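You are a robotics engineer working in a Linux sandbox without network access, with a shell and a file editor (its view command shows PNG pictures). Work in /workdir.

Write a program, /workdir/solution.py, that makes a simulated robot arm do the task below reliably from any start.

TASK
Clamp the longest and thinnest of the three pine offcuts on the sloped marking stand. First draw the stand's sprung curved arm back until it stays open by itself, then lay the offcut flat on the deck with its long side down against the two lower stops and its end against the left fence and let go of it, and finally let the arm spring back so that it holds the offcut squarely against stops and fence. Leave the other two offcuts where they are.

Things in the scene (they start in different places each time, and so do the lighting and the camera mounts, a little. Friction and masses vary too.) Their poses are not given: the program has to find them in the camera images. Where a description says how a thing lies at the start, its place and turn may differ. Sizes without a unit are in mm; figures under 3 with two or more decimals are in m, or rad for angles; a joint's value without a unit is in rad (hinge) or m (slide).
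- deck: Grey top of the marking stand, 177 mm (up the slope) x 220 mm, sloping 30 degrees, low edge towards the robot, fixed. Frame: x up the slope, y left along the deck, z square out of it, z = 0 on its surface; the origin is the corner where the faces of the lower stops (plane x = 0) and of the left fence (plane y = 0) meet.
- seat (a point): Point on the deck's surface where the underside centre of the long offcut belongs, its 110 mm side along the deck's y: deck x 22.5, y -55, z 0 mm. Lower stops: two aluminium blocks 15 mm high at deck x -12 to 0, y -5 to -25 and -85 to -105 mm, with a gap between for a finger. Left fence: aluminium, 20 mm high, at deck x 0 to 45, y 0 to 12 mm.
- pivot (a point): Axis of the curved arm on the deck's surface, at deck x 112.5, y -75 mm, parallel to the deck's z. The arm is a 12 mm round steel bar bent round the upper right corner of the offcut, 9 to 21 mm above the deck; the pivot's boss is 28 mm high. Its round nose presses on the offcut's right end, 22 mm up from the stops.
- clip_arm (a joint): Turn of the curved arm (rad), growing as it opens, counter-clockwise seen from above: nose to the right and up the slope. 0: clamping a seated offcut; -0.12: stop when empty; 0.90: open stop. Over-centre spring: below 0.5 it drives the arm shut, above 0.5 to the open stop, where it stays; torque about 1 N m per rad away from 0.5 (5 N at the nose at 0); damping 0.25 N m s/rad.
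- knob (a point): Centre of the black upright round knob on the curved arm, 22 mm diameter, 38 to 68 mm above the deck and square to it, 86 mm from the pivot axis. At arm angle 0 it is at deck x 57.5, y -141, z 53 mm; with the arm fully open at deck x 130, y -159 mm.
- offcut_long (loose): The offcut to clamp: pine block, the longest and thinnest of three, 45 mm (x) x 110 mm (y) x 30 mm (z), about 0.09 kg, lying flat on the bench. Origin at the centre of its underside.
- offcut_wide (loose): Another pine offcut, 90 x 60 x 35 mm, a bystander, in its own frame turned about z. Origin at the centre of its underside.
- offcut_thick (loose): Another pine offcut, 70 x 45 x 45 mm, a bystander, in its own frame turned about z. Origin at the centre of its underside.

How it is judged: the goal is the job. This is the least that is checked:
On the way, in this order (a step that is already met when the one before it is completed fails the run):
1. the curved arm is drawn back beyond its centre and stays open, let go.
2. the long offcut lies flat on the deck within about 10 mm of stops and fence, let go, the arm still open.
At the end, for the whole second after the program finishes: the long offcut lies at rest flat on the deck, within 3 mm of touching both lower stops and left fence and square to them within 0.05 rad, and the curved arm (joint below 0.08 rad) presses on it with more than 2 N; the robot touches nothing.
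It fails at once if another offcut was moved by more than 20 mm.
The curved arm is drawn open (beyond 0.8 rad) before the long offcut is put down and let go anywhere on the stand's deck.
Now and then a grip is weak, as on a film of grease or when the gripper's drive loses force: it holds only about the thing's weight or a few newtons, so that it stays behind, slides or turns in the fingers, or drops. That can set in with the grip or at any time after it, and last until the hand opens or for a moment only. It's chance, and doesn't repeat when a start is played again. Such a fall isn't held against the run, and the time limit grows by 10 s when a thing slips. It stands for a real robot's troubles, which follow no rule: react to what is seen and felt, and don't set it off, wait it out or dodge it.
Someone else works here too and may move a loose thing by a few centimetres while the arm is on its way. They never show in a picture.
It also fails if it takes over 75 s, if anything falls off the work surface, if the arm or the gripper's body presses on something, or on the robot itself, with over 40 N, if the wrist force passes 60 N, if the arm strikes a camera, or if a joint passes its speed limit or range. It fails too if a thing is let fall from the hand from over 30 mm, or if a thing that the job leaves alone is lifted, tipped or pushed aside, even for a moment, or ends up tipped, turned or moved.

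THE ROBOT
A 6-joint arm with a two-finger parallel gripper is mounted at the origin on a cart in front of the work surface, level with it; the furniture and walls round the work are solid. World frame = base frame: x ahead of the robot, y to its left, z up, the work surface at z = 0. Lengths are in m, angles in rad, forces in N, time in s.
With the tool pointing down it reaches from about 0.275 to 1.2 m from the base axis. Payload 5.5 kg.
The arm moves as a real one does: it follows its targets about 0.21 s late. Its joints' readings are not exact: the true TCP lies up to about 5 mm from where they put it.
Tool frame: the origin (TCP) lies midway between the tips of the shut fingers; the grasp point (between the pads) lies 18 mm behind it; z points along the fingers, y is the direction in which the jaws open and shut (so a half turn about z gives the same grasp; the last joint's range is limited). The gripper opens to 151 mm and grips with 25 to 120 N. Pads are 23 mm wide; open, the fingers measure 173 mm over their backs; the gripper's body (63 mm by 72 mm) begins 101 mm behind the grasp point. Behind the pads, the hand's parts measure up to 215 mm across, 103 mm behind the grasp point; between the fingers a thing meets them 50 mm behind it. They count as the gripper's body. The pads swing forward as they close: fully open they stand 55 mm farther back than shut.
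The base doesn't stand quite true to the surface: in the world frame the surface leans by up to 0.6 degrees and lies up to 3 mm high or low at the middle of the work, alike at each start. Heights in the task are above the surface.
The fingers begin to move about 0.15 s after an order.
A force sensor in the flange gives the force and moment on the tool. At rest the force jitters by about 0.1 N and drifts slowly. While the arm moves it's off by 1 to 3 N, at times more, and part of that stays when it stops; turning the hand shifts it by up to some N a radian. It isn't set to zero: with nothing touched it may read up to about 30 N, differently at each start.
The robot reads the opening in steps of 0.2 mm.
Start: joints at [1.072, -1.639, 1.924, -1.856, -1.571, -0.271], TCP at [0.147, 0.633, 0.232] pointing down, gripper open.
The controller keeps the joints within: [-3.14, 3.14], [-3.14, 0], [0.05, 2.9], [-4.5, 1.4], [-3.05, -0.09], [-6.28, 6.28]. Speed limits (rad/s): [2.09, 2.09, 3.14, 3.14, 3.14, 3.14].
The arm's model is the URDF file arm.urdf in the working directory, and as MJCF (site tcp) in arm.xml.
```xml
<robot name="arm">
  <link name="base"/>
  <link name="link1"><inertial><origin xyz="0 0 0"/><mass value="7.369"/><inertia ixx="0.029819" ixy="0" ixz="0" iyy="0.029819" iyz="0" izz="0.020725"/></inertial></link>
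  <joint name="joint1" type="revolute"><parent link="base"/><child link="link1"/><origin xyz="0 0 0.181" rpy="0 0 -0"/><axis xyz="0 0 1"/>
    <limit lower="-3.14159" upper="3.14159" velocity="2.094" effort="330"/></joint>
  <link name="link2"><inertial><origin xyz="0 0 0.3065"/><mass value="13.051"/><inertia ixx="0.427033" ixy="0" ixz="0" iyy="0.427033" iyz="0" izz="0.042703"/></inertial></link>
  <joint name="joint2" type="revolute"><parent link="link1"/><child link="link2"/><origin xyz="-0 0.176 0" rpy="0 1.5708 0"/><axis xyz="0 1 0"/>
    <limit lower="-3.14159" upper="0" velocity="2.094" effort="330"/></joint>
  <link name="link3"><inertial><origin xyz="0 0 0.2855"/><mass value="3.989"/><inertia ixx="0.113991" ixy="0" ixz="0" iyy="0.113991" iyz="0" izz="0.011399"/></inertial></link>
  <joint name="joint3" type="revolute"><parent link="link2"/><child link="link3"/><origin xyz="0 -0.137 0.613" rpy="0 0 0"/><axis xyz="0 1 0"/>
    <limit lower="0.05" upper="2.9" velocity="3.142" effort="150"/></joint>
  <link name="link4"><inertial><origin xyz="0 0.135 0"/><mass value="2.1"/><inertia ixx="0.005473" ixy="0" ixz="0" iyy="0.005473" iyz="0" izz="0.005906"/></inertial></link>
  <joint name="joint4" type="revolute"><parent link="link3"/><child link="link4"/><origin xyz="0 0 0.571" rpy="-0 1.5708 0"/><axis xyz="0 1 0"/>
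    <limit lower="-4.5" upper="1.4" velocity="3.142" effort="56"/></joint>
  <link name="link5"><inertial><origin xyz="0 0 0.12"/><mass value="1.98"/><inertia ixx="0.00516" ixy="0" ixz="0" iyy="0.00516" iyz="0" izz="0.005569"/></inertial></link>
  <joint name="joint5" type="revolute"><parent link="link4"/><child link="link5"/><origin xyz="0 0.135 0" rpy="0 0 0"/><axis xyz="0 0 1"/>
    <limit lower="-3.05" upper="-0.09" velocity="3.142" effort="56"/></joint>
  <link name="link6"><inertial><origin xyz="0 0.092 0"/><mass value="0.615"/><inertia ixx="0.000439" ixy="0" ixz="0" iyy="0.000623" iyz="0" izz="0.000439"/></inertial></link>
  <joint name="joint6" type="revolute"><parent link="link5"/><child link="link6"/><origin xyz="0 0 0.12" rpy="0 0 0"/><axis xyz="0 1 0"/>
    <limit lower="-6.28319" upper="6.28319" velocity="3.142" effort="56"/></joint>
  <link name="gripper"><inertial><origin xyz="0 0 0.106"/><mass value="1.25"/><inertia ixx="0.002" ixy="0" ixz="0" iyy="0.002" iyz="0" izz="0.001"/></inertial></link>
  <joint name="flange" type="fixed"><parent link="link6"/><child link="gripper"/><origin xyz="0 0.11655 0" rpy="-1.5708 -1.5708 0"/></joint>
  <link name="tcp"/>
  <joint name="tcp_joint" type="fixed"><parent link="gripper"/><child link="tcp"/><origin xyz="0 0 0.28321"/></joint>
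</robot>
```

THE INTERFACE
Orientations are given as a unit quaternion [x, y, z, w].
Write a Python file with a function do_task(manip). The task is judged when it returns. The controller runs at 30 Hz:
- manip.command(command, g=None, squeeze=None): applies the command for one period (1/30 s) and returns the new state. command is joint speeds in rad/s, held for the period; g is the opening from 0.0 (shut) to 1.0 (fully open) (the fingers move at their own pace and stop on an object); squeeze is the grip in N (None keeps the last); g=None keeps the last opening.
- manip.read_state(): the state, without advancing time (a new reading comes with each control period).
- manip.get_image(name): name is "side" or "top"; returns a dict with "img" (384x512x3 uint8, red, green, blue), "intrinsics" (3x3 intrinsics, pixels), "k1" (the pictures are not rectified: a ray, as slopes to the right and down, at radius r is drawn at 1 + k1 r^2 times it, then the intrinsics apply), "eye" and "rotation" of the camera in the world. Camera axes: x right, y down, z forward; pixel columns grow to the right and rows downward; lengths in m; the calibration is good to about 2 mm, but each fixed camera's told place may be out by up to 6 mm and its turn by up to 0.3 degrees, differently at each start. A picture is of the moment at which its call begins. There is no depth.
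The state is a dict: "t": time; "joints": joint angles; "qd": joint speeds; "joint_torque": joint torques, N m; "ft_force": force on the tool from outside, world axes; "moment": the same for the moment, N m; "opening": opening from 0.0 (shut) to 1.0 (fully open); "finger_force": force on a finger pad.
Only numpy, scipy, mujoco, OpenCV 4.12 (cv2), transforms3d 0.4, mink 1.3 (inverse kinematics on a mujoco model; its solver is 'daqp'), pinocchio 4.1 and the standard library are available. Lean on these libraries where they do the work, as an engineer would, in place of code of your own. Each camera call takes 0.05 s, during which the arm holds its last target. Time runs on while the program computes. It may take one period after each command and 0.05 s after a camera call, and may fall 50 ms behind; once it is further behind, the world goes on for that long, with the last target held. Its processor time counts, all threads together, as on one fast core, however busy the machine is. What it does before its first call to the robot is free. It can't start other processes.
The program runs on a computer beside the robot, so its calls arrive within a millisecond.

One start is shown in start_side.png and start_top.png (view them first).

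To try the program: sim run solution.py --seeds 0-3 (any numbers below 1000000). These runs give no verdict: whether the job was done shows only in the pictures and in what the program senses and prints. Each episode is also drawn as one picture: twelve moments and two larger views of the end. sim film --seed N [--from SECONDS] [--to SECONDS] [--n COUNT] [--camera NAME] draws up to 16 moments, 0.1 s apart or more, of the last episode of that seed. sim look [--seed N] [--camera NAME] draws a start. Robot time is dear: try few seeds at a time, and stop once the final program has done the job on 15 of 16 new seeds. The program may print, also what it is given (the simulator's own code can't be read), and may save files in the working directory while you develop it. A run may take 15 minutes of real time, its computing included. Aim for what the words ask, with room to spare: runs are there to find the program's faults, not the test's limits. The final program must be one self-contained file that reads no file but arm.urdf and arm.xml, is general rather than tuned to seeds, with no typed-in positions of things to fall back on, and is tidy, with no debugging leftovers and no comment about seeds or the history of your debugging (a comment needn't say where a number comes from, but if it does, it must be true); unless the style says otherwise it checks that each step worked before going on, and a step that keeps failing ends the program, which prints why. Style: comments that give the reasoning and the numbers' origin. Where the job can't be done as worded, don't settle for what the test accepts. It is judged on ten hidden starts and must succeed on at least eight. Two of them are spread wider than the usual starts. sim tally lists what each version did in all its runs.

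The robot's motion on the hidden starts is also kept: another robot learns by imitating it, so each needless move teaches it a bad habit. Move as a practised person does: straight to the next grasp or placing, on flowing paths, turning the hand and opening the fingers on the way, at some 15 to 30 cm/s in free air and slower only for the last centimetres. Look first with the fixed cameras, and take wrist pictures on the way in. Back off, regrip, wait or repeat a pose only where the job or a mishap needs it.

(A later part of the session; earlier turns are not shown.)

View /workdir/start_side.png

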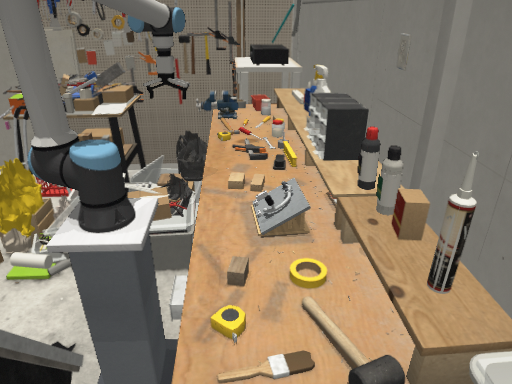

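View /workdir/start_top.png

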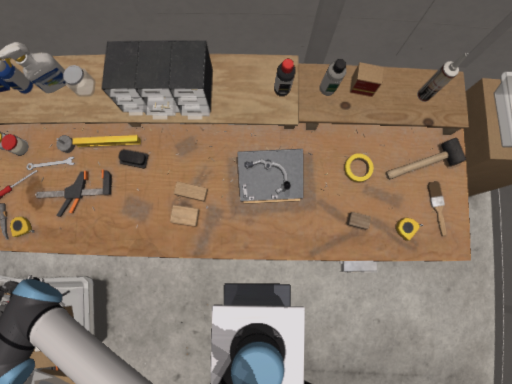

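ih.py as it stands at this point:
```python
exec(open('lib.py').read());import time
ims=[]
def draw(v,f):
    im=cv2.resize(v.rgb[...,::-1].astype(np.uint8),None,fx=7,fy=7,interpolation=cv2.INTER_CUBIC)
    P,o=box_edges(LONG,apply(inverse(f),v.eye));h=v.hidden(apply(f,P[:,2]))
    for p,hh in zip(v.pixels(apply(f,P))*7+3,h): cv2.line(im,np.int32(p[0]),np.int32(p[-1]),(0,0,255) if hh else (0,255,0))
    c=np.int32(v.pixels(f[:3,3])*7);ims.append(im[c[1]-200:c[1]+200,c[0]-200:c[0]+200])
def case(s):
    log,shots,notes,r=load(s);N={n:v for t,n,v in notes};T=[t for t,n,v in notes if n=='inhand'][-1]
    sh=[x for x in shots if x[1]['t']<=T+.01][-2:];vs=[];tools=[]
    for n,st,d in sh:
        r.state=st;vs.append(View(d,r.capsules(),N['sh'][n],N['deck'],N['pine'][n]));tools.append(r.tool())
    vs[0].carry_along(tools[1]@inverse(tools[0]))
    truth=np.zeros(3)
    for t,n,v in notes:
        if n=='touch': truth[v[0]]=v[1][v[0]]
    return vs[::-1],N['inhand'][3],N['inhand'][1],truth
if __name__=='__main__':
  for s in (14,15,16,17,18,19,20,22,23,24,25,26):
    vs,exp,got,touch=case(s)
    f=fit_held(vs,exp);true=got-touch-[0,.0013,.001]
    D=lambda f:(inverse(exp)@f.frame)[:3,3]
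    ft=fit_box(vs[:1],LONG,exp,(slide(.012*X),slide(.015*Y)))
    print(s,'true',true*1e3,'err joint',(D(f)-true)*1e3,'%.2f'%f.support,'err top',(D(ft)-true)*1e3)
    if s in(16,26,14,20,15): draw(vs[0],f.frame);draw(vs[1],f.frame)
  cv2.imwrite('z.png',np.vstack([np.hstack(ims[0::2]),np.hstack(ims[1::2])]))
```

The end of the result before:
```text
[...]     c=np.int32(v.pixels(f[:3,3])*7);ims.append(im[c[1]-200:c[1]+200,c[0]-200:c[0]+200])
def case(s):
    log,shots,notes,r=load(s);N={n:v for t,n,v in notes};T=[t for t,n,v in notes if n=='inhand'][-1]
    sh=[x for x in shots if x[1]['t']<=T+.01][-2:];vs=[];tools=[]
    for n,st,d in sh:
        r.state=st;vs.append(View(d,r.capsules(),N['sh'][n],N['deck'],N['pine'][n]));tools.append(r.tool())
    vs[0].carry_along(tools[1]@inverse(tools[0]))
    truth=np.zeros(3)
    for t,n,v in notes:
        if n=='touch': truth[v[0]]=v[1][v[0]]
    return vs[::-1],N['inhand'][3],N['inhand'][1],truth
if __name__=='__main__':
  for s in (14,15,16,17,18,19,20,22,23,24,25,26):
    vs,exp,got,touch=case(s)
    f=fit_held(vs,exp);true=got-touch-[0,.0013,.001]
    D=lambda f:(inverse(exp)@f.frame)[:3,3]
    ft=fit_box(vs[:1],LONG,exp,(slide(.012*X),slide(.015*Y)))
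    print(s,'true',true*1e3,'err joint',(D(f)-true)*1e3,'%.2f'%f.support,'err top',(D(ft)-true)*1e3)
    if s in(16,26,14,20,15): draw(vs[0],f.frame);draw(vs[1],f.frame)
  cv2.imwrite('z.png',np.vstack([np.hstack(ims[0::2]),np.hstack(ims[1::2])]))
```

```bash
cd /workdir && grep -rhoE "upsets: .*" /tmp/bash_jobs*/*/stdout | sed -E 's/[0-9.]+/N/g' | sort | uniq -c; cat lib.py; python3 - <<'P'
exec(open('lib.py').read())
import glob,re
for f in sorted(glob.glob('logs/s*.pkl'),key=lambda f:int(re.findall(r'\d+',f)[0])):
    s=re.findall(r'\d+',f)[0]
    try: log,shots,notes,r=load(s)
    except Exception as e: continue
    N={n:v for t,n,v in notes}
    if 'inhand' not in N or int(s)<14: continue
    out=[]
    for t,n,v in notes:
        if n=='inhand': out.append('| ih %.2f %s'%(v[0][0],v[1]*1e3))
        if n=='touch': out.append(' '.join('xyz'[k]+'%.1f'%(v[1][k]*1e3) for k in range(3) if v[0][k]))
    print(s,'sh',N['sh']['top']*1e3,N['sh']['side']*1e3,*out)
P
```

```bash
cd /workdir && python3 - <<'P'
src=open('ih.py').read().split("if __name__")[0].replace("if n=='inhand'][-1]","if n=='inhand'][0]").replace("N={n:v for t,n,v in notes}","N={n:v for t,n,v in notes[::-1]}")
exec(src)
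for s in (100,102,104):
    vs,exp,got,touch=case(s)
    f=fit_held(vs,exp);print(s,got*1e3,(inverse(exp)@f.frame)[:3,3]*1e3)
    draw(vs[0],f.frame);draw(vs[1],f.frame)
cv2.imwrite('z.png',np.vstack([np.hstack(ims[0::2]),np.hstack(ims[1::2])]))
P
```

View /workdir/z.png

```text
exec(open('p1_head.py').read()+open('p2_vis.py').read()+open('p3_arm.py').read())
import pickle,sys
np.set_printoptions(suppress=True,linewidth=200,precision=1)
class Fake:
    def __init__(s,st): s.st=st
    def read_state(s): return s.st
def load(seed):
    log,shots,notes=pickle.load(open(f'logs/s{seed}.pkl','rb'))
    return log,shots,notes,Robot(Fake(shots[0][1]))
14 sh [ 2.7 -2.8  0. ] [ 5.3 11.4  0. ] | ih 1.00 [-2.4  1.2 -1.8] y-1.3 x-0.7 z-1.0
15 sh [ 3.4 -1.   0. ] [4.6 4.  0. ] | ih 1.00 [-1.8  4.2 -0.3] x0.6 y0.2 z-1.0
16 sh [ 6.3 -0.2  0. ] [3.7 0.6 0. ] | ih 1.00 [-1.  -0.  -3.6] y-2.6 x-1.2 z-1.2
17 sh [ 4. -2.  0.] [4. 8. 0.] | ih 1.00 [-5.2 -2.   0.9] x1.0 y1.2 z-1.0
18 sh [2.5 1.6 0. ] [ 5.5 -6.4  0. ] | ih 1.00 [-3.   0.7  0.9] y-1.2 x0.1 z0.8
19 sh [ 1.9 -1.8  0. ] [6.1 7.2 0. ] | ih 1.00 [-1.   4.2  1.1] y-0.8 x0.2 z0.2
20 sh [ 5.6 -1.   0. ] [4.4 4.  0. ] | ih 0.94 [-4.   4.7  6.5] | ih 1.00 [-0.4 -4.   2.4] y-3.5 x0.3 z3.4
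21 sh [-1.6 -3.4  0. ] [11.6 13.6  0. ] | ih 1.00 [ 0.   1.2 -0. ] | ih 1.00 [-1.4 -0.  -1.8] x0.4 y-0.9 z-1.6
22 sh [5.  1.6 0. ] [ 5.  -6.4  0. ] | ih 1.00 [-0.  0.  0.] y-2.3 x0.3 z0.5
23 sh [1.6 1.  0. ] [ 8.4 -4.   0. ] | ih 0.96 [-1.1 -1.  -0.8] y-0.8 x0.3 z0.8
24 sh [ 5.9 -4.2  0. ] [ 4.1 17.   0. ] | ih 1.00 [-3.8  0.   0.4] y-3.7 x-0.4 z-1.2
25 sh [8.2 2.3 0. ] [ 1.8 -9.3  0. ] | ih 0.90 [-0.5  2.3  0.4] | ih 0.95 [-0.8  0.5 -0.3] y-1.7 x0.7 z-0.4
26 sh [ 6.5 -1.6  0. ] [3.5 6.4 0. ] | ih 0.90 [-4.2 -3.7  0.4] y-4.6 x-1.3 z-3.4
27 sh [4.1 0.4 0. ] [ 5.9 -1.6  0. ] | ih 1.00 [ 4.5 -3.  -1.1]
28 sh [ 4.1 -2.   0. ] [5.9 8.  0. ] | ih 1.00 [-1.4  1.8 -1.4] | ih 1.00 [-2.  -1.   0.3] x0.3 y-1.2 z0.8
29 sh [6.9 0.4 0. ] [ 3.1 -1.6  0. ] | ih 0.95 [-1.4 -3.  -1.1] | ih 1.00 [-0.7 -1.2 -0.1] x1.1 y-1.3 z0.8
30 sh [8.6 1.  0. ] [ 1.4 -4.   0. ] | ih 0.95 [-2.4  3.  -5.4]
31 sh [-2.3 -2.2  0. ] [12.3  8.6  0. ] | ih 1.00 [ 1.  -1.2 -0. ] | ih 1.00 [-1.  -0.  -3.6] y-1.3 x-1.4 z-1.0
32 sh [ 4.4 -0.4  0. ] [5.6 1.6 0. ] | ih 0.91 [-2.4  0.  -7.2] | ih 1.00 [-1.1 -0.7 -1.2] y-2.2 x-0.2 z-1.6
33 sh [ 3.5 -1.   0. ] [6.5 4.  0. ] | ih 1.00 [ 0.  -1.2  0. ] y-1.9 x0.6 z1.3
34 sh [8.7 1.7 0. ] [ 1.3 -6.7  0. ] | ih 1.00 [-0.   3.  -5.4] y-0.4 x-1.0 z-2.1
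35 sh [ 3.7 -1.8  0. ] [6.3 7.  0. ] | ih 1.00 [-1.  -1.7 -0. ] | ih 1.00 [-0.   1.2 -0.7] x1.3 y-2.1 z1.1
36 sh [6.3 1.2 0. ] [ 3.7 -4.6  0. ] | ih 0.95 [-2.  -1.  -4.8] x1.9 y-2.6 z-2.4
37 sh [ 2.6 -1.   0. ] [7.4 4.  0. ] | ih 1.00 [ 3.4 -1.8 -1.8] y-3.3 x1.3 z1.7
38 sh [7.1 1.  0. ] [ 2.9 -4.   0. ] | ih 0.95 [ 5.  -1.8 -3.3] | ih 1.00 [ 4.8 -3.   0. ] y-1.6 x-1.6 z0.8
39 sh [ 5.9 -0.4  0. ] [4.1 1.6 0. ] | ih 0.95 [ 3.4  1.2 -3.6]
40 sh [13.3  3.8  0. ] [ -3.3 -15.2   0. ] | ih 0.95 [ 0.  -0.5 -1.5] y-0.8 x-0.9 z1.0
41 sh [6.5 0.  0. ] [3.5 0.  0. ] | ih 0.95 [-1.  1.  0.] x0.8 y-1.1 z0.8
100 sh [3.5 0.  0. ] [6.5 0.  0. ] | ih 0.95 [-4.4  1.8 -4.5] y-0.9 z3.6 | ih 0.91 [-3.  -3.5 -4.8] x4.6 y-1.4
102 sh [-0.1 -4.8  0. ] [10.1 19.2  0. ] | ih 1.00 [ 2.4  3.  -3.6] x0.7 y-1.2 z-2.8
104 sh [ 7.1 -0.2  0. ] [2.9 0.8 0. ] | ih 0.95 [-3.4  1.2  2.9] x1.3 y-2.0 z0.5
930 sh [8.6 1.  0. ] [ 1.4 -4.   0. ] | ih 1.00 [-2.4  3.  -4.7]
```

```text
100 [-4.4  1.8 -4.5] [-4.4  1.8 -4.5]
102 [ 2.4  3.  -3.6] [ 2.4  3.  -3.6]
104 [-3.4  1.2  2.9] [-3.4  1.2  2.9]
```

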